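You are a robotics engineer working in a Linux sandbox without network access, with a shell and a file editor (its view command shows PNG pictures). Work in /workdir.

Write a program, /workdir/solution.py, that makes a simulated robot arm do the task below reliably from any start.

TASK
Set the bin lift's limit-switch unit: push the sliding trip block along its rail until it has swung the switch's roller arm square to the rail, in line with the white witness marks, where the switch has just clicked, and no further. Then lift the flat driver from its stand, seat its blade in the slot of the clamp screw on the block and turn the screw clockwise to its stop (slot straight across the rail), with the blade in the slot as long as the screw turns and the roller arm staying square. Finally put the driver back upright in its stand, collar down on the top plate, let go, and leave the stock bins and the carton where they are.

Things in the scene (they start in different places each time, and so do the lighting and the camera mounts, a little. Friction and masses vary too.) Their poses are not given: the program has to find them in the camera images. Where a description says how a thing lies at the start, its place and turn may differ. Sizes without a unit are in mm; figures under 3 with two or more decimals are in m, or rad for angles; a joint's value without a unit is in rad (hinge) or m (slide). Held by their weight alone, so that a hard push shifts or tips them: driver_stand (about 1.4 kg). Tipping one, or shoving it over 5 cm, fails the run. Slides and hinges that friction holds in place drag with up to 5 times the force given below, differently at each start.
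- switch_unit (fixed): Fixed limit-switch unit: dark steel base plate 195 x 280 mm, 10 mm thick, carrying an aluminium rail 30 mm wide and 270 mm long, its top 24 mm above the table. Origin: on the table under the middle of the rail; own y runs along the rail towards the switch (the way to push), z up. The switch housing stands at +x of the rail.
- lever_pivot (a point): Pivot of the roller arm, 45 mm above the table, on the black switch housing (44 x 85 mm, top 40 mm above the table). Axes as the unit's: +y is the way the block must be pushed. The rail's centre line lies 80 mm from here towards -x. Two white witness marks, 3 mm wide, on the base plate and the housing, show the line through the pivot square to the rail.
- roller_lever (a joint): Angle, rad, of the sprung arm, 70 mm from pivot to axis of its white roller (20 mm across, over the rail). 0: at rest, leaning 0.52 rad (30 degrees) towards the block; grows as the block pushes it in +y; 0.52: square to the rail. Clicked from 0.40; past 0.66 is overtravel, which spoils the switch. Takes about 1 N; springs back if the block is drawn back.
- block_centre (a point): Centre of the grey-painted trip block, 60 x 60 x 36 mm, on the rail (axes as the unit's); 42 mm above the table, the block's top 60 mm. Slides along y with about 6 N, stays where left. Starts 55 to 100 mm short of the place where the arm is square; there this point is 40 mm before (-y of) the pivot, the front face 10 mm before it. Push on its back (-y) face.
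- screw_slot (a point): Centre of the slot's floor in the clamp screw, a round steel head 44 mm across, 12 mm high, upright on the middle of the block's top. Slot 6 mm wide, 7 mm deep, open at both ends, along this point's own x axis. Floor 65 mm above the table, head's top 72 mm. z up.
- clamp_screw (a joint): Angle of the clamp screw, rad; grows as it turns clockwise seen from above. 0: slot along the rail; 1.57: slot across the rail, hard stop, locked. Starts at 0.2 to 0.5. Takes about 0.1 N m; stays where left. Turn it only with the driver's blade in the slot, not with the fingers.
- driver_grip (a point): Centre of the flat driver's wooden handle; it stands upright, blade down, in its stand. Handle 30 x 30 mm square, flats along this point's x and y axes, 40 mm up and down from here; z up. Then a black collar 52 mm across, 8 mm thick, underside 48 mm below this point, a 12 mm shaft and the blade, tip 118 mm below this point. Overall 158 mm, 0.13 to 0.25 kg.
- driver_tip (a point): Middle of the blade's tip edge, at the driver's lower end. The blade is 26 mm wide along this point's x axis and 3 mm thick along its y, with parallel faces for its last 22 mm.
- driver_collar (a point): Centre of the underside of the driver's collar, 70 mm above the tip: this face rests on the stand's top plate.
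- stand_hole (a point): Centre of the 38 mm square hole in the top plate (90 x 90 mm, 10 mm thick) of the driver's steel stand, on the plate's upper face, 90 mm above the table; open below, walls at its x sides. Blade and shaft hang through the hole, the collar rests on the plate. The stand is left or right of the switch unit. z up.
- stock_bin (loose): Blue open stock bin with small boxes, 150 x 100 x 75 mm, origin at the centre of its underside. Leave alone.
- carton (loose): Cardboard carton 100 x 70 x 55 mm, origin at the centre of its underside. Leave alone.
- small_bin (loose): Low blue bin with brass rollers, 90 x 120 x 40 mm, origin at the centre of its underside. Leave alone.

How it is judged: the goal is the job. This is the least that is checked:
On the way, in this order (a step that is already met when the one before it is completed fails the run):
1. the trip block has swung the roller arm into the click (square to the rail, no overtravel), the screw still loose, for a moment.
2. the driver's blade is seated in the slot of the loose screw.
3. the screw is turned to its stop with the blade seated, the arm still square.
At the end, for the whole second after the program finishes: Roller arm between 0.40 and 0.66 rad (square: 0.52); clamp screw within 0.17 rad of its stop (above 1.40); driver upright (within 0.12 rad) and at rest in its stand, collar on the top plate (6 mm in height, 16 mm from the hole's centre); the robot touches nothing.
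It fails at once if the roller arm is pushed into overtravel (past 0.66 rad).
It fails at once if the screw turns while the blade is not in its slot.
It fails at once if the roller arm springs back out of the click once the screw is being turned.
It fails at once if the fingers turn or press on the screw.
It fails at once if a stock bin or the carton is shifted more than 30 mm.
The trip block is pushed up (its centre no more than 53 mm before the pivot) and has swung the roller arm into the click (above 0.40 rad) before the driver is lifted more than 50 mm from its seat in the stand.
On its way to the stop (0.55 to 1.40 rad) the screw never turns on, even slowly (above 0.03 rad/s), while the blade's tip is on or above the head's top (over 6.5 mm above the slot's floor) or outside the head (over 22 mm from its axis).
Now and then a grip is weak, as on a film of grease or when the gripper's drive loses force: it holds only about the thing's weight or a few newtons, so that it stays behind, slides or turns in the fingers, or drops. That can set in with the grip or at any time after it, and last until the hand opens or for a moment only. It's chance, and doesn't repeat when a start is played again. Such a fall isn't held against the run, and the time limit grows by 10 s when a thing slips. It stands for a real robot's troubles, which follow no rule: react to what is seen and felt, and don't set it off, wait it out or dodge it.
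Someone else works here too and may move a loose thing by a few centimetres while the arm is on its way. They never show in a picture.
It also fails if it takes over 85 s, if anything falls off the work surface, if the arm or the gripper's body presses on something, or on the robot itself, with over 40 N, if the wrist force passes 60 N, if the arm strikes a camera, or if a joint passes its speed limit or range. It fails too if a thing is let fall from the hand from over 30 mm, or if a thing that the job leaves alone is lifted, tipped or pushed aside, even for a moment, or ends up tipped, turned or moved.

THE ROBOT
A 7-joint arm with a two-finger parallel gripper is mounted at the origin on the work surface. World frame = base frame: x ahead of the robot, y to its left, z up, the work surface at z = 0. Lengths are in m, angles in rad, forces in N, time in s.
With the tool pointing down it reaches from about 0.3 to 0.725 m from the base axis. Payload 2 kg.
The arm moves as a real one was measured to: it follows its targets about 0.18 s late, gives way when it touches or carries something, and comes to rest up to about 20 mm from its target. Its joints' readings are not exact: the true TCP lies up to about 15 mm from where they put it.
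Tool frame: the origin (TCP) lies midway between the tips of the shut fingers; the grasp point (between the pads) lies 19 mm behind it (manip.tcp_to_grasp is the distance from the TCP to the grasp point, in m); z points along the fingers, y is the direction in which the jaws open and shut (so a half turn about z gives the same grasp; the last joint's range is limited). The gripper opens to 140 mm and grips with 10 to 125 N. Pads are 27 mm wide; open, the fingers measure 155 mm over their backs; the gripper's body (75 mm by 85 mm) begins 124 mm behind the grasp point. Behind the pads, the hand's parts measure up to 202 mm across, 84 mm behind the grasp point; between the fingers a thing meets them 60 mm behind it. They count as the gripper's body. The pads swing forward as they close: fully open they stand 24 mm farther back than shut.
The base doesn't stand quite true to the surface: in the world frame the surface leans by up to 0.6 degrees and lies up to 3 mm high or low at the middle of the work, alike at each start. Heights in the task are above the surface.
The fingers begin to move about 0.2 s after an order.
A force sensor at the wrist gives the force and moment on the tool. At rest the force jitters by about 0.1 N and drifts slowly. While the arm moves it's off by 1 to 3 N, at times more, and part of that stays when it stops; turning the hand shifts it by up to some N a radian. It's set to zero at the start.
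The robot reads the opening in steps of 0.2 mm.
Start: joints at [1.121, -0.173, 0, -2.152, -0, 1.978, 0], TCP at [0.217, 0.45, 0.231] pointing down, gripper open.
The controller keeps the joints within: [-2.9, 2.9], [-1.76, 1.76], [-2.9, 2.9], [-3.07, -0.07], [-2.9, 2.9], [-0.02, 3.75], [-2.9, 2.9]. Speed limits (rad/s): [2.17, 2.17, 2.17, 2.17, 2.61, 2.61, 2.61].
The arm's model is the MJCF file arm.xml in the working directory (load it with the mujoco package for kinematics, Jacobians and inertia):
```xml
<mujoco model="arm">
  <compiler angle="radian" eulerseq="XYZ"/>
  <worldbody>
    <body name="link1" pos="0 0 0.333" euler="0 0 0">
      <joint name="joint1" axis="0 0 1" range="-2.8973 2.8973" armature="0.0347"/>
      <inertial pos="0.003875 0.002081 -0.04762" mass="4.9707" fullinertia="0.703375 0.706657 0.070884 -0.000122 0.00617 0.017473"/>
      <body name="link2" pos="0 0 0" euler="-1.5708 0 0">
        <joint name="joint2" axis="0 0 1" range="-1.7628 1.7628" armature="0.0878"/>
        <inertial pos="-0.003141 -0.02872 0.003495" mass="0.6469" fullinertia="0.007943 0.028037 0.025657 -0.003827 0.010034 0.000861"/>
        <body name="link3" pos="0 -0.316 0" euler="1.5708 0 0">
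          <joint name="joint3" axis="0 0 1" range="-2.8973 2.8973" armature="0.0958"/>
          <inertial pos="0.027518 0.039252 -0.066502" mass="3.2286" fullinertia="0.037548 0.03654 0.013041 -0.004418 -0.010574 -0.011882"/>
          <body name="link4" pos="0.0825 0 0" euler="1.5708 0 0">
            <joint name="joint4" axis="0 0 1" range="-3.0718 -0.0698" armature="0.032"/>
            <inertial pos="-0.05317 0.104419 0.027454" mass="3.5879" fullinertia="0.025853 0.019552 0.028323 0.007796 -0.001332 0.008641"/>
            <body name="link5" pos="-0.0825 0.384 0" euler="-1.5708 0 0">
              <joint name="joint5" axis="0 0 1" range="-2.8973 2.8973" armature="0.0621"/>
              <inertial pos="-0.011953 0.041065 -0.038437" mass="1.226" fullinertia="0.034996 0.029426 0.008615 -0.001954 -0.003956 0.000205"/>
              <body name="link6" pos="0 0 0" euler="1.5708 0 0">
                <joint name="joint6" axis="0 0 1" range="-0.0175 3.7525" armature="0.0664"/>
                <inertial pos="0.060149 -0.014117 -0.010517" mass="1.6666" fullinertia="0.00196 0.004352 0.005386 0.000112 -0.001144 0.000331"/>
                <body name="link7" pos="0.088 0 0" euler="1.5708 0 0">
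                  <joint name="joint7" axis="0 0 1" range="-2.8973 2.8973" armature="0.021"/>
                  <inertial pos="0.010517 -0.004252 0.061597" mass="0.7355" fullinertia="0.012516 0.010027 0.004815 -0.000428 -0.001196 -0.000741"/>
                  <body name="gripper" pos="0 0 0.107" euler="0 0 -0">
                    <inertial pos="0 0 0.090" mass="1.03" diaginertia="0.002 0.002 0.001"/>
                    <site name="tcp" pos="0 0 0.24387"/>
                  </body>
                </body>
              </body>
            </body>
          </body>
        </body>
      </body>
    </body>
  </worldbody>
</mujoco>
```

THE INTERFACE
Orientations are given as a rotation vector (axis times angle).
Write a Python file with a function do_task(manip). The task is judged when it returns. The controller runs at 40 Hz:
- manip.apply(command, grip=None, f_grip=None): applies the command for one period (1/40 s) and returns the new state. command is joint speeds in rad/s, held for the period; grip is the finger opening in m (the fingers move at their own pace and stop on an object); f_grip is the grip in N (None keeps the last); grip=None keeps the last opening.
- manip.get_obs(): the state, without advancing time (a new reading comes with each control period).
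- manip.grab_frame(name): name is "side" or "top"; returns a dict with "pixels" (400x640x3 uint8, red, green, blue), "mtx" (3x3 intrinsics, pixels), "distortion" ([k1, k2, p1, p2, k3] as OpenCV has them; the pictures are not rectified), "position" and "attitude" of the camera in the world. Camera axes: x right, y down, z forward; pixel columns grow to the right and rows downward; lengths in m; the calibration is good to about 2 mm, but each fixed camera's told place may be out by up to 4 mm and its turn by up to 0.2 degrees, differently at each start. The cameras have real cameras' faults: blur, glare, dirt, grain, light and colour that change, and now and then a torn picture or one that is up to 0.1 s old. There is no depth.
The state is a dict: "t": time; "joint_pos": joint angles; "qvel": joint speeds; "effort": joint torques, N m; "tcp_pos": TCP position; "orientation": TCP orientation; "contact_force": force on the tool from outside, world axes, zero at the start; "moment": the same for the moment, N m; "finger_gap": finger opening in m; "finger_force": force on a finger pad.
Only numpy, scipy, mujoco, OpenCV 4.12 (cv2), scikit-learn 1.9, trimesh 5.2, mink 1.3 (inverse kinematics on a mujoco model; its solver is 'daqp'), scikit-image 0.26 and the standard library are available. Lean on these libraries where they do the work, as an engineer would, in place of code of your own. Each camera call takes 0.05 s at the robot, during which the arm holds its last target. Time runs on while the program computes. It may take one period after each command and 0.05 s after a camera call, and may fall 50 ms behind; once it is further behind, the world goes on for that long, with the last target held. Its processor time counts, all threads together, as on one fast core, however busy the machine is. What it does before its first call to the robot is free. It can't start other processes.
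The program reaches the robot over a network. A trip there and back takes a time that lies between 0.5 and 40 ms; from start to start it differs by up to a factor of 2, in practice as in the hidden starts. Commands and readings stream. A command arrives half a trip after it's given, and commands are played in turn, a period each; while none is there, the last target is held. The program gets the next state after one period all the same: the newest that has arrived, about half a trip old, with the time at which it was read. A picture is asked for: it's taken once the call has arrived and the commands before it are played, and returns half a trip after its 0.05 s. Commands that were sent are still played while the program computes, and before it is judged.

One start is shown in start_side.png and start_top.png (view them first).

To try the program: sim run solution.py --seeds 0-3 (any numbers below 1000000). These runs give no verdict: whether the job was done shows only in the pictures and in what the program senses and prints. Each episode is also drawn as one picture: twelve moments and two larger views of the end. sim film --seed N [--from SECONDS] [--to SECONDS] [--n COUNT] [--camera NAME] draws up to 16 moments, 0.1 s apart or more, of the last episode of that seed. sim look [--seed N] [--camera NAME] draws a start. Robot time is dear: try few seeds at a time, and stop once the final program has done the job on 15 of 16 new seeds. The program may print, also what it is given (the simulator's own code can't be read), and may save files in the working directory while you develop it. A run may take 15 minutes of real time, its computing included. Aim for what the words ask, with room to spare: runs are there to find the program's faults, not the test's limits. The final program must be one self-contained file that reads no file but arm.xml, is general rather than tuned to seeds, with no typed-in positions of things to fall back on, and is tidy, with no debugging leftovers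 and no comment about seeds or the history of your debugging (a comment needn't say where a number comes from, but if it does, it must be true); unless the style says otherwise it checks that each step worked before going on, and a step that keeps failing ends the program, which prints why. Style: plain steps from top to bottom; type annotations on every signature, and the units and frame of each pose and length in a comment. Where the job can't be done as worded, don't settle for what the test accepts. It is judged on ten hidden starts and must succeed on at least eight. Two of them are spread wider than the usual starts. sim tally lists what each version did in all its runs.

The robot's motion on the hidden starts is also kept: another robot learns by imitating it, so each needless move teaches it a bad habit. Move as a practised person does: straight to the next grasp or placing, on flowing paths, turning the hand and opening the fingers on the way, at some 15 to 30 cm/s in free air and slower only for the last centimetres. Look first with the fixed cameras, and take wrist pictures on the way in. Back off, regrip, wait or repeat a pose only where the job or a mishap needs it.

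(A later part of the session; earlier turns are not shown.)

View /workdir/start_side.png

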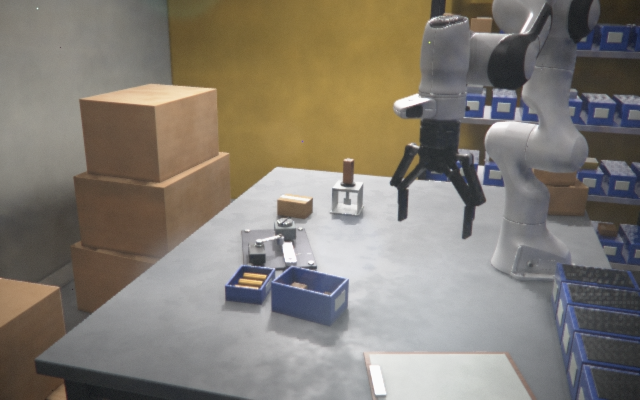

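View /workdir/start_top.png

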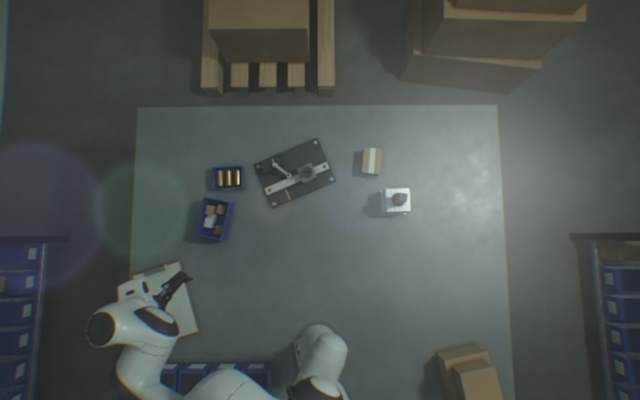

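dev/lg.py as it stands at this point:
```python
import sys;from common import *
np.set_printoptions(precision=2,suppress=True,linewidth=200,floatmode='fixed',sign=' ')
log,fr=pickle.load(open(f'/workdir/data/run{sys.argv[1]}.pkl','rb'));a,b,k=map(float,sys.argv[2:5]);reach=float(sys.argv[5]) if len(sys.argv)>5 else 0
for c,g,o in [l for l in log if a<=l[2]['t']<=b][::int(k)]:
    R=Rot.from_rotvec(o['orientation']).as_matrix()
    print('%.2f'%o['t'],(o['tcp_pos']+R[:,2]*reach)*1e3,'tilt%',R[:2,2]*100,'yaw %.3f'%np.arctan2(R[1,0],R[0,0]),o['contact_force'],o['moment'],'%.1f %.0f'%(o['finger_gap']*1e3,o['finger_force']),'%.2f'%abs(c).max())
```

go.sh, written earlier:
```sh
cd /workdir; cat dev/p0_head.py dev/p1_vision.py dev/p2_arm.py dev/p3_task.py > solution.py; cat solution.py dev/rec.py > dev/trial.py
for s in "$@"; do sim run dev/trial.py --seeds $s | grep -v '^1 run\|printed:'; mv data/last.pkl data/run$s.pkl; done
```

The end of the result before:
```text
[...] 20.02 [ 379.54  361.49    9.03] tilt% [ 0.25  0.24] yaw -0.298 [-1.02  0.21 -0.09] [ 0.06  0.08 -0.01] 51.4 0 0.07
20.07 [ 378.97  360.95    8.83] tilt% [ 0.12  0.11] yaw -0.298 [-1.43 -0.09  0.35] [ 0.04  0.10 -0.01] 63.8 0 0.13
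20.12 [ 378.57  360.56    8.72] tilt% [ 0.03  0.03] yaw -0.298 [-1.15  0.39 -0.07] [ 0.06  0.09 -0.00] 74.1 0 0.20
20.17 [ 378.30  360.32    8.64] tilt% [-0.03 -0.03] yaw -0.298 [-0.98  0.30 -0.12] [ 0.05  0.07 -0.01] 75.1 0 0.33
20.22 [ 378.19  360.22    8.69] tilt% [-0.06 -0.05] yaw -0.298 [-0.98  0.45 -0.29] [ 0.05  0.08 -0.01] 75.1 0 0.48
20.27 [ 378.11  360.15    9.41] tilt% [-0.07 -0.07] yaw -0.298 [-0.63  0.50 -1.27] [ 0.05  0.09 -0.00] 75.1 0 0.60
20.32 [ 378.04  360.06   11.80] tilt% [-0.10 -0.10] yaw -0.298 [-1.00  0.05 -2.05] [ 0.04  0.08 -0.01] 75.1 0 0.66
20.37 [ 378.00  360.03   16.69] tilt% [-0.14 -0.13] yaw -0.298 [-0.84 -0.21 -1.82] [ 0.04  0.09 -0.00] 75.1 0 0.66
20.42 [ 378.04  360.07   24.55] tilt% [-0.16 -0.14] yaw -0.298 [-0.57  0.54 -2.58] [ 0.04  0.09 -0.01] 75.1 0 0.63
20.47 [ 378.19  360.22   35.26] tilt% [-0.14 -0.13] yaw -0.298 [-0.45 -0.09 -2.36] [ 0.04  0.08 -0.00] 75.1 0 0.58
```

```bash
cd /workdir; bash dev/go.sh 0 4 7 10 11 12 14 15
```

```text
seed 0: ran (21.12 s, 0.21 s of it while the program computed)
  peaks (forces smoothed over 0.04 s; joint_speed as a share of its limit): {'wrist_N': 8.69, 'joint_speed': 0.6}
    0.0 unit [ 0.539  0.068  0.     0.173 -0.064] screw 0.5200000000000007 stand [0.515 0.377 0.    0.194] start off [-1.2 -3.4] [ 0.4 -1.1  2.7  0. ]
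    3.58 down [-1.7  1.8 -0.3  4. ] [-0.75 -0.34 -1.15 -0.08 -0.03  0.  ]
    4.01 contact -4.1
    5.41 pushed 6.7 -1.2
    5.61 over 2.0
    5.61 finger u -1.6 [ 2.7 -4.5  2.2  0. ]
    8.11 hover: finger [ 0.3 -2.3] driver side-top [2.6 2.3] moved [ 0.  -0.   0.1] yaw 0.49 block,lever [0.0199 0.5716] slot 0.4900000000000006
    9.9 grip 29.0 97.76619264896908 [-0.06 -0.    2.33 -0.13  0.03 -0.01]
    12.18 weight [-0.45  0.69 -2.47  0.03 -0.08  0.01] 29.0
    12.82 touch [-0.4 -0.1 -5. ] [-0.49  0.19  4.38 -0.03  0.35 -0.01]
    12.97 seen tip u 0.8 z 66.0
    12.97 seated [-0.2 -0.4 -4.8] [-0.51 -0.16  3.55 -0.09  0.26 -0.  ]
    15.06 turned -0.054 [0.22 0.61] [ 1.5  1.1 -5.1] [-1.82  0.39  5.97  0.56  1.15  0.61]
    18.21 set [ 0.1  0.1 -0.1 -5. ] [-1.74 -0.45  8.63 -0.18  0.51 -0.02]
    19.63 end [0.0201 0.5693] 1.5500000000000016 [-0.9 -0.2 -0.1  0. ]
seed 0 drawn, picture: /workdir/pics/film_25_0.png
seed 4: stopped at 20.23 s: the program stopped with an error, or used up its computing time (20.23 s, 0.2 s of it while the program computed)
  peaks (forces smoothed over 0.04 s; joint_speed as a share of its limit): {'wrist_N': 46.1, 'joint_speed': 0.55}
    Traceback (most recent call last):
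      File "/workdir/dev/trial.py", line 611, in do_task
        try: _do_task(r)
             ~~~~~~~~^^^
      File "/workdir/dev/trial.py", line 584, in do_task
        arm.move([(free,.02),(free+.015*UP,.06),(free+.06*UP,.2),(back+.1*UP,FAST),(back+.012*UP,.12),(back-.02*UP,.025)],un)
        ~~~~~~~~^^^^^^^^^^^^^^^^^^^^^^^^^^^^^^^^^^^^^^^^^^^^^^^^^^^^^^^^^^^^^^^^^^^^^^^^^^^^^^^^^^^^^^^^^^^^^^^^^^^^^^^^^^^^^
      File "/workdir/dev/trial.py", line 427, in move
        self.step(place, attitude)
        ~~~~~~~~~^^^^^^^^^^^^^^^^^
      File "/workdir/dev/trial.py", line 416, in step
        raise StepFailed("the hand is blocked")
    program.StepFailed: the hand is blocked
    0.0 unit [ 0.506  0.098  0.    -0.114 -0.057] screw 0.3600000000000005 stand [ 0.513  0.453  0.    -0.208] start off [-5.9 -2.4] [ 2.9 -2.9  1.7  0. ]
    3.33 down [-0.7  2.1  0.4  3.3] [ 0.69 -0.35 -0.67 -0.09 -0.06  0.01]
    3.93 contact 0.3
    5.23 pushed 7.1 -0.0
    5.43 over 1.0
    5.43 finger u -3.0 [ 3.6 -2.4  1.8  0. ]
    8.09 hover: finger [-5.  -2.6] driver side-top [0.1 4.2] moved [ 0.2  0.1 -0.2] yaw 0.1 block,lever [0.0222 0.5274] slot 0.3700000000000005
    9.85 grip 29.0 98.33862662315369 [-0.4  -0.25  2.23 -0.13  0.14 -0.  ]
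    12.28 weight [-0.05 -0.41 -0.28 -0.12 -0.04  0.01] 0.0
    13.78 touch [ -0.   -0.  -21.5] [-0.26 -0.27  0.47 -0.   -0.    0.  ]
    13.93 seen tip u -4.1 z 67.7
    13.93 seated [ -0.1   0.  -23.7] [-0.04 -0.26  0.19 -0.02  0.    0.  ]
    17.02 turned -0.282 [-0.01 -0.01] [ -5.6   6.4 -41.9] [-0.03  0.52  0.74  0.11  0.08 -0.01]
seed 4 drawn, picture: /workdir/pics/film_26_4.png
seed 7: ran (26.85 s, 0.24 s of it while the program computed)
  peaks (forces smoothed over 0.04 s; joint_speed as a share of its limit): {'wrist_N': 8.72, 'joint_speed': 0.46}
    0.0 unit [ 0.587 -0.044  0.    -0.414 -0.058] screw 0.3500000000000005 stand [0.418 0.229 0.    0.19 ] start off [-8.  -2.2] [ 3.  -4.1  1.7  0. ]
    3.85 down [0.1 2.3 0.2 3.3] [-0.21 -0.36 -0.87 -0.11  0.01  0.  ]
    4.55 contact 3.5
    5.9 pushed 6.9 -0.2
    6.1 over 1.6
    6.1 finger u -0.7 [0.8 0.1 2.  0. ]
    8.58 hover: finger [-3.7 -1.4] driver side-top [-2.3  2.5] moved [0.3 0.1 0. ] yaw 0.59 block,lever [0.0217 0.574 ] slot 0.34000000000000047
    10.35 grip 29.0 97.50441670417786 [ 0.18  0.59  1.07  0.04 -0.03  0.  ]
    12.68 weight [ 0.44  0.81 -2.37 -0.02 -0.06  0.01] 29.0
    13.0 touch [0.1 0.8 3.9] [-0.64 -0.06  4.98  0.11  0.38  0.  ]
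    13.15 seen tip u -4.1 z 69.8
    13.73 sweep 4.0 [0.6 0.9 4. ] [ 0.03 -1.17  3.41 -0.2  -0.12 -0.  ]
    14.73 sweep -4.0 [ 0.  -3.5  4.1] [-0.83 -0.37  3.96  0.14  0.24  0.  ]
    16.23 sweep 8.0 [-1.   7.9  3.9] [ 0.26 -1.1   3.85 -0.24 -0.13  0.  ]
    18.06 sweep -6.6 [-0.4 -5.9  2.4] [ 0.44 -0.72  1.29 -0.19 -0.24  0.  ]
    18.41 seated [-1.7 -6.5 -3. ] [-0.83 -0.4   7.76  0.09  0.39  0.  ]
    20.61 turned -0.064 [0.14 0.54] [ 3.3 -3.3 -2.9] [ 1.45  2.    6.12  1.42 -0.83  0.54]
    23.98 set [ 0.7 -0.   0.1 -3.3] [-0.05 -0.09  3.58 -0.11  0.01  0.  ]
    25.38 end [0.0219 0.5741] 1.5900000000000016 [ 2.9  1.1 -0.9  0. ]
seed 7 drawn, picture: /workdir/pics/film_27_7.png
seed 10: ran (28.92 s, 0.22 s of it while the program computed)
  peaks (forces smoothed over 0.04 s; joint_speed as a share of its limit): {'wrist_N': 8.72, 'joint_speed': 0.43}
    0.0 unit [ 0.515 -0.091  0.    -0.697 -0.065] screw 0.2900000000000004 stand [0.399 0.458 0.    0.282] start off [-4. -4.] [ 1.  -2.5  2.9  0. ]
    3.74 down [ 0.8  2.4 -0.2  3.4] [ 0.24 -0.46 -0.4  -0.11  0.02  0.  ]
    4.29 contact 0.1
    5.64 pushed 6.9 -0.9
    5.84 over 0.7
    5.84 finger u 0.6 [-0.  -1.8  2.9  0. ]
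    9.09 hover: finger [-3.8 -1.7] driver side-top [2.8 5.1] moved [-0.1 -0.1  0.1] yaw 0.0 block,lever [0.0206 0.5335] slot 0.33000000000000046
    10.83 grip 29.0 97.67873883247375 [ 0.14 -0.25  1.87 -0.01  0.03  0.  ]
    13.96 weight [-0.09 -0.07 -1.81 -0.1  -0.03  0.01] 29.0
    14.28 touch [0.  0.4 4.1] [-0.53  0.49  5.61  0.19  0.39 -0.01]
    14.43 seen tip u 2.8 z 68.5
    15.01 sweep 4.0 [0.9 0.4 4.3] [-0.04 -0.47  3.44 -0.24  0.01 -0.01]
    16.01 sweep -4.0 [-1.3 -2.6  4.3] [-0.26  0.2   4.3   0.23  0.14 -0.02]
    17.51 sweep 8.0 [-0.5  7.2  4.1] [ 0.32 -0.87  3.79 -0.22 -0.04 -0.  ]
    19.28 sweep -6.2 [-0.5 -6.1  2.3] [ 0.19 -0.43  1.32 -0.18 -0.16 -0.01]
    19.63 seated [-1.9 -6.7 -2.9] [-1.06  0.02  8.62  0.19  0.59 -0.  ]
    21.93 turned -0.076 [0.36 0.76] [ 1.8 -3.8 -2.8] [ 1.82  2.26  4.79  1.29 -0.65  0.76]
    26.06 set [ 0.7  0.3 -0.  -3.4] [-0.48 -0.32  3.36 -0.19  0.12  0.  ]
    27.46 end [0.0201 0.531 ] 1.5800000000000016 [ 1.  -0.2  1.2  0. ]
seed 10 drawn, picture: /workdir/pics/film_28_10.png
seed 11: ran (24.78 s, 0.2 s of it while the program computed)
  peaks (forces smoothed over 0.04 s; joint_speed as a share of its limit): {'wrist_N': 11.19, 'joint_speed': 0.47}
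    0.0 unit [ 0.479 -0.085  0.    -0.355 -0.052] screw 0.2700000000000004 stand [ 0.377 -0.435  0.    -0.253] start off [-8.4 -1.5] [ 2.7 -4.4  1.   0. ]
    4.01 down [-0.5  2.9 -1.4  4.2] [ 0.21 -0.19 -0.63 -0.1  -0.   -0.  ]
    4.58 contact 1.1
    5.91 pushed 7.4 0.3
    6.11 over 2.7
    6.11 finger u -2.7 [ 3.6 -3.4  1.2  0. ]
    8.59 hover: finger [-2.4 -4.4] driver side-top [1.1 0.5] moved [-0.4  0.  -0.3] yaw -0.1 block,lever [0.0202 0.5389] slot 0.2900000000000004
    10.39 grip 29.0 97.42857456207275 [ 0.45  0.06  2.91  0.06 -0.04  0.  ]
    12.97 weight [ 0.28 -0.86 -2.27 -0.12 -0.12 -0.  ] 29.0
    13.52 touch [-0.4  0.1 -1.3] [-0.96  0.29  7.22  0.18  0.57  0.01]
    13.67 seen tip u 2.2 z 71.6
    14.26 sweep 4.0 [ 0.6  0.5 -1. ] [ 0.33 -0.27  3.31 -0.13 -0.06  0.01]
    15.26 sweep -4.0 [-0.7 -3.5 -1.1] [-0.52  0.38  4.05  0.11  0.21 -0.  ]
    15.66 sweep -0.8 [-0.5 -3.8 -2.6] [ 2.36 -1.15  1.88 -0.59 -0.89  0.01]
    16.01 seated [ 0.4 -5.1 -8.2] [0.16 0.51 9.07 0.11 0.1  0.  ]
    18.26 turned -0.06 [0.12 0.51] [ 4.1 -3.1 -8.1] [ 2.75  2.33  4.91  0.97 -1.19  0.51]
    21.86 set [ 0.4  0.6  0.  -2.3] [-1.31  1.44  4.35  0.37  0.34 -0.01]
    23.28 end [0.0211 0.5393] 1.5900000000000016 [ 0.4  0.4 -0.7  0. ]
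seed 11 drawn, picture: /workdir/pics/film_29_11.png
seed 12: ran (25.73 s, 0.33 s of it while the program computed)
  peaks (forces smoothed over 0.04 s; joint_speed as a share of its limit): {'wrist_N': 9.13, 'joint_speed': 0.48}
    0.0 unit [ 0.618 -0.057  0.    -0.287 -0.036] screw 0.42000000000000054 stand [ 0.526  0.432  0.    -0.231] start off [-16.3   3.6] [ 7.2 -7.1 -3.   0. ]
    3.99 down [-0.2  2.4 -1.   3.8] [-0.29  0.04 -0.84 -0.11 -0.04  0.01]
    4.44 contact -2.8
    5.92 pushed 7.7 3.3
    6.12 over 3.0
    6.12 finger u -7.5 [ 10.3 -10.3  -3.2   0. ]
    9.31 hover: finger [-5.  -1.1] driver side-top [11.6 -4.8] moved [-0.4 -0.1 -0.1] yaw -0.1 block,lever [0.0215 0.5371] slot 0.41000000000000053
    11.08 grip 29.9 94.97698067136298 [-0.52 -0.48  2.22 -0.05  0.09  0.01]
    14.01 weight [-0.   -0.04 -2.19 -0.04 -0.1  -0.01] 29.9
    14.31 touch [-0.4  0.7  4.4] [-0.42 -0.07  2.75  0.06  0.14 -0.  ]
    14.46 seen tip u -3.3 z 71.2
    15.04 sweep 4.0 [-0.   0.9  4.4] [-0.29 -0.5   3.3  -0.07  0.12  0.  ]
    16.04 sweep -4.0 [ 0.  -4.9  4.7] [-0.51  0.23  4.16  0.12  0.25 -0.  ]
    16.94 sweep 3.2 [-0.7  3.4  2.4] [ 1.04 -0.84  1.28 -0.34 -0.44  0.03]
    17.29 seated [-0.9  3.3 -2.8] [-1.07 -0.73  8.4  -0.28  0.54  0.11]
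    18.99 turned 0.043 [0.3  0.66] [-2.7  2.1 -2.9] [-0.13 -2.14  7.77 -0.98  0.24  0.66]
    22.84 set [-0.1 -0.3  0.  -3. ] [-2.21 -1.71 13.56 -0.44  0.79 -0.  ]
    24.24 end [0.021  0.5382] 1.5800000000000016 [ 2.4  0.8 -0.5  0. ]
seed 12 drawn, picture: /workdir/pics/film_30_12.png
seed 14: ran (24.49 s, 0.23 s of it while the program computed)
  peaks (forces smoothed over 0.04 s; joint_speed as a share of its limit): {'wrist_N': 8.86, 'joint_speed': 0.44}
    0.0 unit [ 0.657 -0.047  0.     0.407 -0.077] screw 0.24000000000000038 stand [ 0.528 -0.231  0.     0.131] start off [-5.8 -5.4] [ 1.8 -3.5  4.1  0. ]
    4.28 down [-2.2  1.5  0.8  1.6] [-0.26  0.07 -1.11 -0.09 -0.08 -0.01]
    4.58 contact -9.8
    6.12 pushed 7.1 -0.9
    6.33 over 0.4
    6.33 finger u -0.3 [  3.6 -13.1   2.7   0. ]
    8.96 hover: finger [-5.1 -1. ] driver side-top [-1.3  0. ] moved [-0.2  0.3 -1. ] yaw 0.0 block,lever [0.0211 0.5152] slot 0.2600000000000004
    10.72 grip 29.0 97.65461325645447 [-0.23  0.11  1.5   0.01  0.06  0.  ]
    13.34 weight [-0.25 -0.37 -2.1  -0.07 -0.16  0.  ] 29.0
    13.84 touch [ 0.1  0.4 -0.2] [-0.46  0.12  3.85  0.01  0.34  0.01]
    13.99 seen tip u 4.2 z 69.8
    14.57 sweep 4.0 [-0.6  1.7 -0.1] [ 0.57  0.38  3.12  0.1  -0.16  0.  ]
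    15.57 sweep -4.0 [-0.5 -3.5 -0.2] [-0.05  0.07  4.02  0.05  0.2   0.01]
    15.75 sweep -2.6 [-0.6 -4.2 -1.7] [ 1.61  0.44  0.53  0.14 -0.68 -0.04]
    16.1 seated [-0.9 -5.4 -7.3] [0.11 0.44 7.96 0.06 0.1  0.  ]
    18.5 turned -0.09 [0.37 0.75] [ 2.6 -5.2 -7.1] [-0.29  1.42  5.71  0.59  0.36  0.75]
    21.62 set [ 1.2  0.2  0.  -2.1] [ 0.06  0.16  3.21  0.03  0.06 -0.01]
    23.02 end [0.021  0.5129] 1.5900000000000016 [ 3.8  1.2 -0.7  0. ]
seed 14 drawn, picture: /workdir/pics/film_31_14.png
seed 15: ran (27.23 s, 0.21 s of it while the program computed)
  peaks (forces smoothed over 0.04 s; joint_speed as a share of its limit): {'wrist_N': 8.68, 'joint_speed': 0.51}
    0.0 unit [ 0.494 -0.038  0.    -0.819 -0.045] screw 0.32000000000000045 stand [ 0.404 -0.399  0.    -0.092] start off [-4.8 -5.6] [ 1.5 -3.1  4.3  0. ]
    3.67 down [ 1.2  2.1 -0.3  3.5] [-0.6  -0.02 -0.77 -0.08  0.04  0.01]
    4.3 contact 2.5
    5.58 pushed 6.5 0.6
    5.78 over 1.1
    5.78 finger u -2.5 [ 3.  -1.1  4.8  0. ]
    8.25 hover: finger [0.8 0.6] driver side-top [-2.1 -0.2] moved [-0.3 -0.  -0.1] yaw -0.1 block,lever [0.0214 0.5454] slot 0.34000000000000047
    10.0 grip 29.0 97.50444531440735 [ 0.18  0.08  1.61 -0.07 -0.08  0.01]
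    12.6 weight [-0.08 -0.11 -1.74 -0.03 -0.08 -0.  ] 29.0
    13.12 touch [-0.6 -0.2 -1.5] [-0.9   0.34  6.77  0.14  0.49  0.01]
    13.28 seen tip u 2.0 z 69.0
    13.85 sweep 4.0 [ 1.6  2.  -1.4] [ 0.3  -0.64  3.74 -0.24  0.03  0.01]
    14.85 sweep -4.0 [-1.2 -2.5 -1.3] [0.07 0.84 3.82 0.25 0.11 0.  ]
    16.35 sweep 8.0 [-0.6  7.6 -1.5] [ 0.77 -0.1   3.7  -0.14 -0.16  0.  ]
    18.27 sweep -7.4 [-1.  -6.9 -2.9] [0.13 0.12 1.08 0.03 0.   0.  ]
    18.62 seated [ 0.1 -8.2 -8.4] [-1.32  0.45  8.99  0.13  0.66  0.01]
    20.88 turned -0.07 [0.15 0.55] [ 2.5 -7.3 -8.3] [ 1.88  0.54  6.41  0.46 -0.73  0.55]
    24.38 set [ 0.4  0.6 -0.1 -2.9] [-0.83  1.15  5.46  0.26  0.2   0.01]
    25.77 end [0.0211 0.5455] 1.5900000000000016 [ 3.9  1.5 -1.3  0. ]
seed 15 drawn, picture: /workdir/pics/film_32_15.png
```

View /workdir/pics/film_26_4.png

```bash
cd /workdir; python dev/lg.py 4 9.2 11.6 2; echo; python dev/lg.py 0 9.2 11.2 2; ls dev data
```

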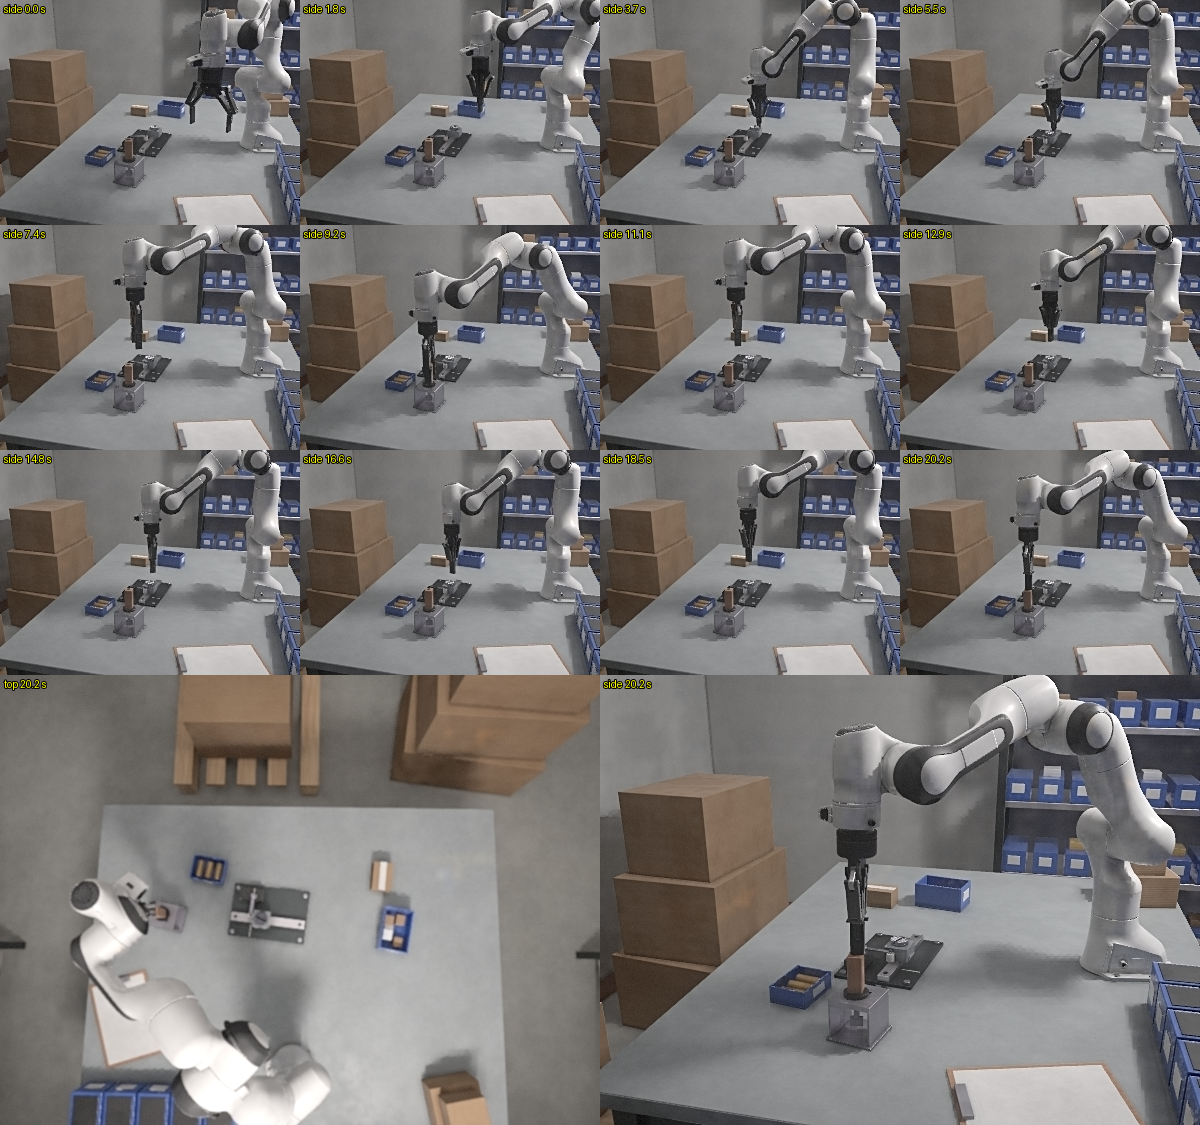

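```text
9.20 [ 521.04  455.84  111.60] tilt% [-0.11 -0.21] yaw 0.096 [-0.29  0.68 -0.67] [ 0.02  0.08 -0.01] 75.1 0 0.14
9.25 [ 521.20  455.97  111.88] tilt% [-0.05 -0.16] yaw 0.096 [ 0.20  0.61 -0.16] [ 0.05  0.05 -0.01] 75.1 0 0.05
9.30 [ 521.39  456.14  112.68] tilt% [ 0.03 -0.08] yaw 0.096 [ 0.16  0.62  0.05] [ 0.04  0.05  0.00] 75.1 0 0.05
9.35 [ 521.59  456.33  113.57] tilt% [ 0.13  0.00] yaw 0.096 [-0.27  0.52  0.58] [ 0.02  0.06 -0.01] 75.1 0 0.06
9.40 [ 521.74  456.45  114.17] tilt% [ 0.19  0.06] yaw 0.096 [-0.10  0.59  0.24] [ 0.04  0.07 -0.01] 75.1 0 0.11
9.45 [ 521.78  456.49  114.36] tilt% [ 0.21  0.08] yaw 0.097 [ 0.04  0.47  0.52] [ 0.03  0.05 -0.00] 75.1 0 0.07
9.50 [ 521.72  456.43  114.27] tilt% [ 0.20  0.07] yaw 0.097 [-0.07  0.44 -0.00] [ 0.02  0.07 -0.01] 65.0 0 0.02
9.55 [ 521.56  456.30  114.06] tilt% [ 0.17  0.04] yaw 0.097 [ 0.23  0.55  0.26] [ 0.03  0.06 -0.00] 52.6 0 0.02
9.60 [ 521.37  456.13  113.79] tilt% [ 0.12 -0.00] yaw 0.097 [-0.04  0.56  0.04] [ 0.03  0.06 -0.01] 40.2 0 0.04
9.65 [ 521.35  456.31  113.83] tilt% [ 0.14  0.04] yaw 0.097 [-1.01 -1.48 10.44] [-0.98  0.51 -0.09] 29.2 83 0.08
9.70 [ 521.43  456.38  114.13] tilt% [ 0.18  0.08] yaw 0.097 [ 0.24  1.54 -1.58] [ 0.31  0.05 -0.02] 29.0 98 0.07
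9.75 [ 521.36  456.33  113.96] tilt% [ 0.16  0.06] yaw 0.097 [-0.30  1.03  4.39] [ 0.02  0.37 -0.01] 29.0 98 0.04
9.80 [ 521.36  456.33  113.96] tilt% [ 0.16  0.06] yaw 0.097 [-0.48  0.46  1.01] [-0.05  0.21 -0.01] 29.0 98 0.01
9.85 [ 521.37  456.33  113.97] tilt% [ 0.16  0.06] yaw 0.097 [-0.01  0.47  2.36] [-0.09  0.11 -0.00] 29.0 98 0.01
9.90 [ 521.36  456.33  113.96] tilt% [ 0.16  0.06] yaw 0.097 [-0.06  0.21 -1.01] [ 0.02 -0.01  0.00] 29.4 72 0.18
9.95 [ 521.33  456.29  113.82] tilt% [ 0.14  0.05] yaw 0.097 [ 0.05  0.57 -0.12] [ 0.07  0.03  0.00] 29.9 14 0.31
10.00 [ 521.32  456.30  113.82] tilt% [ 0.14  0.05] yaw 0.097 [ 0.02  0.70 -0.14] [ 0.08  0.03  0.00] 29.9 8 0.24
10.05 [ 521.34  456.32  113.87] tilt% [ 0.15  0.05] yaw 0.097 [-0.08  0.85 -0.55] [ 0.09  0.04 -0.01] 29.9 8 0.28
10.10 [ 521.47  456.42  114.26] tilt% [ 0.19  0.09] yaw 0.097 [ 0.16  0.56 -1.34] [-0.10  0.04 -0.00] 29.9 8 0.37
10.15 [ 521.49  456.45  115.64] tilt% [ 0.21  0.11] yaw 0.097 [-0.20  0.28 -1.71] [-0.11  0.04 -0.00] 29.9 8 0.43
10.20 [ 521.44  456.41  118.72] tilt% [ 0.21  0.10] yaw 0.097 [ 0.18  1.26 -1.73] [-0.01  0.06 -0.01] 29.9 7 0.46
10.25 [ 521.44  456.40  124.00] tilt% [ 0.21  0.11] yaw 0.097 [ 0.33  1.03 -2.11] [-0.06  0.06 -0.01] 29.9 6 0.47
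10.30 [ 521.41  456.37  131.54] tilt% [ 0.21  0.11] yaw 0.097 [ 0.07  0.57 -2.08] [-0.09  0.06 -0.01] 29.9 5 0.45
10.35 [ 521.34  456.30  141.00] tilt% [ 0.22  0.12] yaw 0.097 [ 0.19  0.64 -2.09] [-0.12  0.05 -0.01] 29.9 4 0.44
10.40 [ 521.26  456.24  151.82] tilt% [ 0.25  0.14] yaw 0.097 [-0.30  1.29 -0.92] [-0.11  0.06 -0.01] 29.7 6 0.39
10.45 [ 521.19  456.17  163.15] tilt% [ 0.30  0.18] yaw 0.097 [ 0.04  0.79 -0.73] [-0.05  0.06 -0.01] 29.6 7 0.28
10.50 [ 521.19  456.17  174.34] tilt% [ 0.37  0.24] yaw 0.098 [-0.79  0.50 -0.59] [ 0.12  0.08 -0.01] 29.6 7 0.47
10.55 [ 521.20  456.05  184.84] tilt% [ 0.45  0.32] yaw 0.100 [-0.34  1.09  0.86] [ 0.12  0.07 -0.01] 22.5 0 0.83
10.60 [ 521.09  455.12  194.22] tilt% [ 0.50  0.36] yaw 0.105 [-0.01  1.10  0.54] [ 0.14  0.06 -0.01] 3.2 0 1.49
10.65 [ 520.93  452.53  202.03] tilt% [ 0.51  0.36] yaw 0.116 [-0.46  1.72  1.27] [ 0.23  0.08 -0.01] 0.0 0 1.52
10.70 [ 520.95  447.66  208.20] tilt% [ 0.47  0.32] yaw 0.133 [ 0.22  2.32  1.07] [ 0.30  0.06 -0.01] 0.0 0 1.35
10.75 [ 521.20  439.96  212.36] tilt% [ 0.42  0.28] yaw 0.158 [ 0.92  2.54  0.90] [ 0.46 -0.11 -0.01] 0.0 0 1.38
10.80 [ 520.75  428.50  214.47] tilt% [ 0.14  0.04] yaw 0.190 [ 0.29  1.80  0.93] [ 0.27  0.09 -0.01] 0.0 0 1.34
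10.85 [ 520.66  414.57  215.05] tilt% [-0.05 -0.11] yaw 0.229 [ 0.01  2.50  0.32] [ 0.20  0.06 -0.01] 0.0 0 1.27
10.90 [ 520.93  399.01  214.71] tilt% [-0.10 -0.15] yaw 0.272 [-0.91  1.10  0.22] [ 0.11  0.06 -0.00] 0.0 0 1.24
10.95 [ 521.26  382.61  213.99] tilt% [-0.09 -0.13] yaw 0.317 [ 1.11  0.65  0.36] [ 0.02  0.02  0.00] 0.0 0 1.26
11.00 [ 521.39  366.20  213.37] tilt% [-0.05 -0.10] yaw 0.362 [ 0.84  1.19  0.16] [-0.04  0.01  0.00] 0.0 0 1.28
11.05 [ 521.18  350.27  213.09] tilt% [-0.01 -0.07] yaw 0.407 [-0.32  1.27  0.42] [-0.06  0.00 -0.00] 0.0 0 1.30
11.10 [ 520.55  335.00  213.11] tilt% [ 0.01 -0.06] yaw 0.451 [-0.15  0.80 -0.25] [-0.05  0.01  0.01] 0.0 0 1.32
11.15 [ 519.61  320.29  213.30] tilt% [ 0.01 -0.05] yaw 0.495 [ 0.58 -0.07  0.31] [-0.03  0.02  0.01] 0.0 0 1.34
11.20 [ 518.52  305.99  213.55] tilt% [ 0.02 -0.05] yaw 0.540 [-0.08  0.11 -0.16] [-0.02  0.03  0.00] 0.0 0 1.36
11.25 [ 517.45  291.84  213.74] tilt% [ 0.03 -0.04] yaw 0.584 [-0.23  0.51 -0.26] [ 0.01  0.05  0.00] 0.0 0 1.37
11.30 [ 516.52  277.62  213.81] tilt% [ 0.03 -0.04] yaw 0.629 [-0.41  0.50  0.04] [ 0.01  0.05  0.01] 0.0 0 1.38
11.35 [ 515.80  263.14  213.70] tilt% [ 0.03 -0.04] yaw 0.674 [-1.12  0.56 -0.71] [ 0.02  0.04  0.00] 0.0 0 1.39
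11.40 [ 515.27  248.33  213.43] tilt% [ 0.03 -0.04] yaw 0.718 [-0.27  1.33 -0.33] [ 0.01  0.03  0.00] 0.0 0 1.40
11.45 [ 514.91  233.21  213.06] tilt% [ 0.01 -0.04] yaw 0.762 [ 0.66  1.55 -0.35] [-0.00  0.02  0.01] 0.0 0 1.40
11.50 [ 514.63  217.86  212.61] tilt% [-0.01 -0.05] yaw 0.806 [ 1.51  0.43 -0.86] [-0.01  0.01  0.01] 0.0 0 1.39
11.55 [ 514.37  202.41  212.16] tilt% [-0.04 -0.06] yaw 0.850 [-0.13  0.85 -0.32] [-0.03  0.01  0.00] 0.0 0 1.26
11.60 [ 514.07  186.99  211.74] tilt% [-0.07 -0.07] yaw 0.894 [-0.23  0.41 -0.88] [-0.04 -0.00  0.01] 0.0 0 1.03

9.20 [ 523.14  373.18  112.86] tilt% [-0.16 -0.23] yaw 0.490 [ 0.73 -0.55 -1.42] [-0.03  0.01 -0.01] 75.1 0 0.10
9.25 [ 523.19  373.22  112.39] tilt% [-0.12 -0.20] yaw 0.490 [ 0.25 -0.49  0.06] [-0.07  0.08 -0.00] 75.1 0 0.17
9.30 [ 523.45  373.41  112.76] tilt% [-0.03 -0.13] yaw 0.490 [ 0.73 -0.39  0.03] [-0.01 -0.00  0.00] 75.1 0 0.03
9.35 [ 523.61  373.52  113.31] tilt% [ 0.04 -0.08] yaw 0.490 [ 0.88 -0.30  0.08] [-0.01  0.01 -0.00] 75.1 0 0.06
9.40 [ 523.76  373.62  113.85] tilt% [ 0.11 -0.04] yaw 0.490 [ 0.63 -0.32  0.33] [-0.02  0.02 -0.00] 75.1 0 0.10
9.45 [ 523.83  373.68  114.12] tilt% [ 0.15 -0.01] yaw 0.490 [ 0.59 -0.25  0.22] [-0.02  0.02 -0.00] 75.1 0 0.08
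9.50 [ 523.84  373.68  114.14] tilt% [ 0.15 -0.01] yaw 0.490 [ 0.37 -0.32 -0.48] [-0.03  0.03 -0.00] 72.7 0 0.03
9.55 [ 523.84  373.68  114.13] tilt% [ 0.15 -0.01] yaw 0.490 [ 0.68 -0.20  0.11] [-0.01  0.01 -0.00] 60.9 0 0.01
9.60 [ 523.84  373.68  114.13] tilt% [ 0.15 -0.01] yaw 0.490 [ 0.60 -0.35 -0.14] [-0.03  0.03 -0.00] 48.5 0 0.00
9.65 [ 523.84  373.67  114.13] tilt% [ 0.15 -0.01] yaw 0.490 [ 0.28 -0.36  0.79] [ 0.12  0.16 -0.02] 36.1 1 0.00
9.70 [ 523.82  374.03  114.50] tilt% [ 0.16  0.08] yaw 0.490 [ 1.47  1.13 -0.78] [ 0.55 -0.21 -0.04] 29.0 97 0.10
9.75 [ 523.75  374.05  114.41] tilt% [ 0.14  0.08] yaw 0.490 [ 0.70 -0.41  2.80] [-0.29  0.02 -0.01] 29.0 98 0.06
9.80 [ 523.75  374.06  114.42] tilt% [ 0.14  0.08] yaw 0.490 [ 0.41 -0.43  1.22] [-0.14  0.09 -0.02] 29.0 98 0.01
9.85 [ 523.74  374.07  114.42] tilt% [ 0.14  0.08] yaw 0.490 [ 0.47 -0.53  1.52] [-0.10  0.12 -0.02] 29.0 98 0.00
9.90 [ 523.75  374.07  114.42] tilt% [ 0.14  0.08] yaw 0.490 [ 0.28 -0.45  1.64] [-0.18  0.06 -0.01] 29.0 98 0.00
9.95 [ 523.75  374.06  114.42] tilt% [ 0.14  0.08] yaw 0.490 [ 0.42 -0.57  2.04] [-0.21  0.05 -0.01] 29.0 98 0.18
10.00 [ 523.74  374.06  114.41] tilt% [ 0.14  0.08] yaw 0.490 [ 0.46 -0.63  1.88] [-0.15  0.10 -0.01] 29.0 98 0.33
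10.05 [ 523.76  374.06  114.43] tilt% [ 0.14  0.08] yaw 0.490 [ 0.30 -0.64  1.71] [-0.13  0.10 -0.01] 29.0 98 0.25
10.10 [ 523.77  374.07  114.51] tilt% [ 0.15  0.09] yaw 0.490 [ 0.55 -0.60 -0.09] [-0.09 -0.00 -0.01] 29.0 98 0.29
10.15 [ 523.82  374.11  114.69] tilt% [ 0.17  0.11] yaw 0.490 [ 0.71 -0.36 -2.80] [-0.03 -0.00 -0.00] 29.0 97 0.37
10.20 [ 523.76  374.05  115.26] tilt% [ 0.17  0.10] yaw 0.490 [ 0.61 -0.40 -3.43] [-0.04 -0.02 -0.01] 29.0 97 0.45
10.25 [ 523.52  373.90  117.15] tilt% [ 0.11  0.06] yaw 0.490 [ 0.02 -0.23 -3.81] [-0.05  0.00 -0.00] 29.0 97 0.48
10.30 [ 523.24  373.70  121.02] tilt% [ 0.02 -0.01] yaw 0.490 [ 0.71 -0.68 -3.98] [-0.06 -0.00 -0.01] 29.0 97 0.48
10.35 [ 523.03  373.55  127.26] tilt% [-0.06 -0.06] yaw 0.490 [ 0.50 -0.98 -4.67] [-0.05  0.02 -0.00] 29.0 97 0.47
10.40 [ 522.96  373.50  135.79] tilt% [-0.10 -0.09] yaw 0.490 [ 0.28  0.07 -3.63] [-0.05 -0.01 -0.01] 29.0 97 0.45
10.45 [ 523.01  373.53  146.13] tilt% [-0.09 -0.08] yaw 0.490 [ 0.37  0.41 -3.80] [-0.03 -0.00 -0.01] 29.0 97 0.40
10.50 [ 523.16  373.63  157.62] tilt% [-0.02 -0.03] yaw 0.490 [ 0.87 -0.63 -1.89] [-0.04 -0.00 -0.00] 29.0 97 0.31
10.55 [ 523.28  373.72  169.40] tilt% [ 0.07  0.04] yaw 0.490 [ 1.15 -0.29 -1.66] [-0.02 -0.01 -0.00] 29.0 97 0.46
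10.60 [ 523.32  373.63  180.82] tilt% [ 0.18  0.11] yaw 0.491 [ 1.16 -0.19 -1.39] [ 0.04 -0.00 -0.01] 29.0 97 0.72
10.65 [ 523.27  372.84  191.16] tilt% [ 0.26  0.16] yaw 0.495 [ 0.99  0.37 -0.55] [ 0.15  0.01 -0.00] 29.0 97 1.30
10.70 [ 523.25  370.52  199.86] tilt% [ 0.30  0.20] yaw 0.503 [ 1.19  1.18  0.07] [ 0.26  0.03 -0.01] 29.0 97 1.18
10.75 [ 523.45  365.94  206.58] tilt% [ 0.30  0.19] yaw 0.516 [-0.45  0.94 -0.60] [ 0.26  0.11 -0.01] 29.0 97 1.30
10.80 [ 524.16  358.64  211.28] tilt% [ 0.24  0.15] yaw 0.537 [-0.56  1.45 -0.50] [ 0.38  0.06 -0.01] 29.0 97 1.33
10.85 [ 525.17  348.22  213.70] tilt% [ 0.15  0.09] yaw 0.564 [ 0.52  1.90 -1.47] [ 0.45 -0.16 -0.01] 29.0 97 1.29
10.90 [ 525.60  334.38  214.15] tilt% [-0.19 -0.13] yaw 0.597 [ 1.08  1.10 -1.65] [ 0.25  0.03 -0.01] 29.0 97 1.22
10.95 [ 526.43  318.55  213.33] tilt% [-0.44 -0.28] yaw 0.633 [ 1.36  0.16 -2.03] [ 0.11 -0.01 -0.01] 29.0 97 1.18
11.00 [ 527.63  301.81  211.94] tilt% [-0.56 -0.33] yaw 0.672 [ 0.77 -0.17 -3.03] [ 0.00 -0.03  0.01] 29.0 97 1.20
11.05 [ 528.88  284.98  210.61] tilt% [-0.60 -0.33] yaw 0.711 [ 2.00 -0.14 -2.69] [-0.09 -0.06  0.01] 29.0 97 1.21
11.10 [ 529.97  268.70  209.70] tilt% [-0.58 -0.31] yaw 0.749 [ 0.73 -1.73 -3.32] [-0.13 -0.08  0.00] 29.0 98 1.23
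11.15 [ 530.77  253.21  209.34] tilt% [-0.55 -0.27] yaw 0.787 [-0.09 -0.49 -3.40] [-0.12 -0.08  0.01] 29.0 98 1.25
11.20 [ 531.25  238.46  209.42] tilt% [-0.51 -0.24] yaw 0.825 [-0.49  0.46 -3.26] [-0.10 -0.06 -0.00] 29.0 98 1.27
data:
ident3.pkl
ident5.pkl
ident9.pkl
identB.pkl
run0.pkl
run1.pkl
run10.pkl
run11.pkl
run12.pkl
run14.pkl
run15.pkl
run4.pkl
run7.pkl
run9.pkl
start0.pkl
start1.pkl
start10.pkl
start11.pkl
start12.pkl
start13.pkl
start14.pkl
start15.pkl
start2.pkl
start3.pkl
start4.pkl
start5.pkl
start6.pkl
start7.pkl
start8.pkl
start9.pkl
unit.npy

dev:
common.py
geo.py
go.sh
grab.py
idan.py
idan2.py
ident.py
ident2.py
lg.py
local.py
mont.py
p0_head.py
p1_vision.py
p2_arm.py
p3_task.py
rec.py
trial.py
tv.py
z.py
z2.py
```

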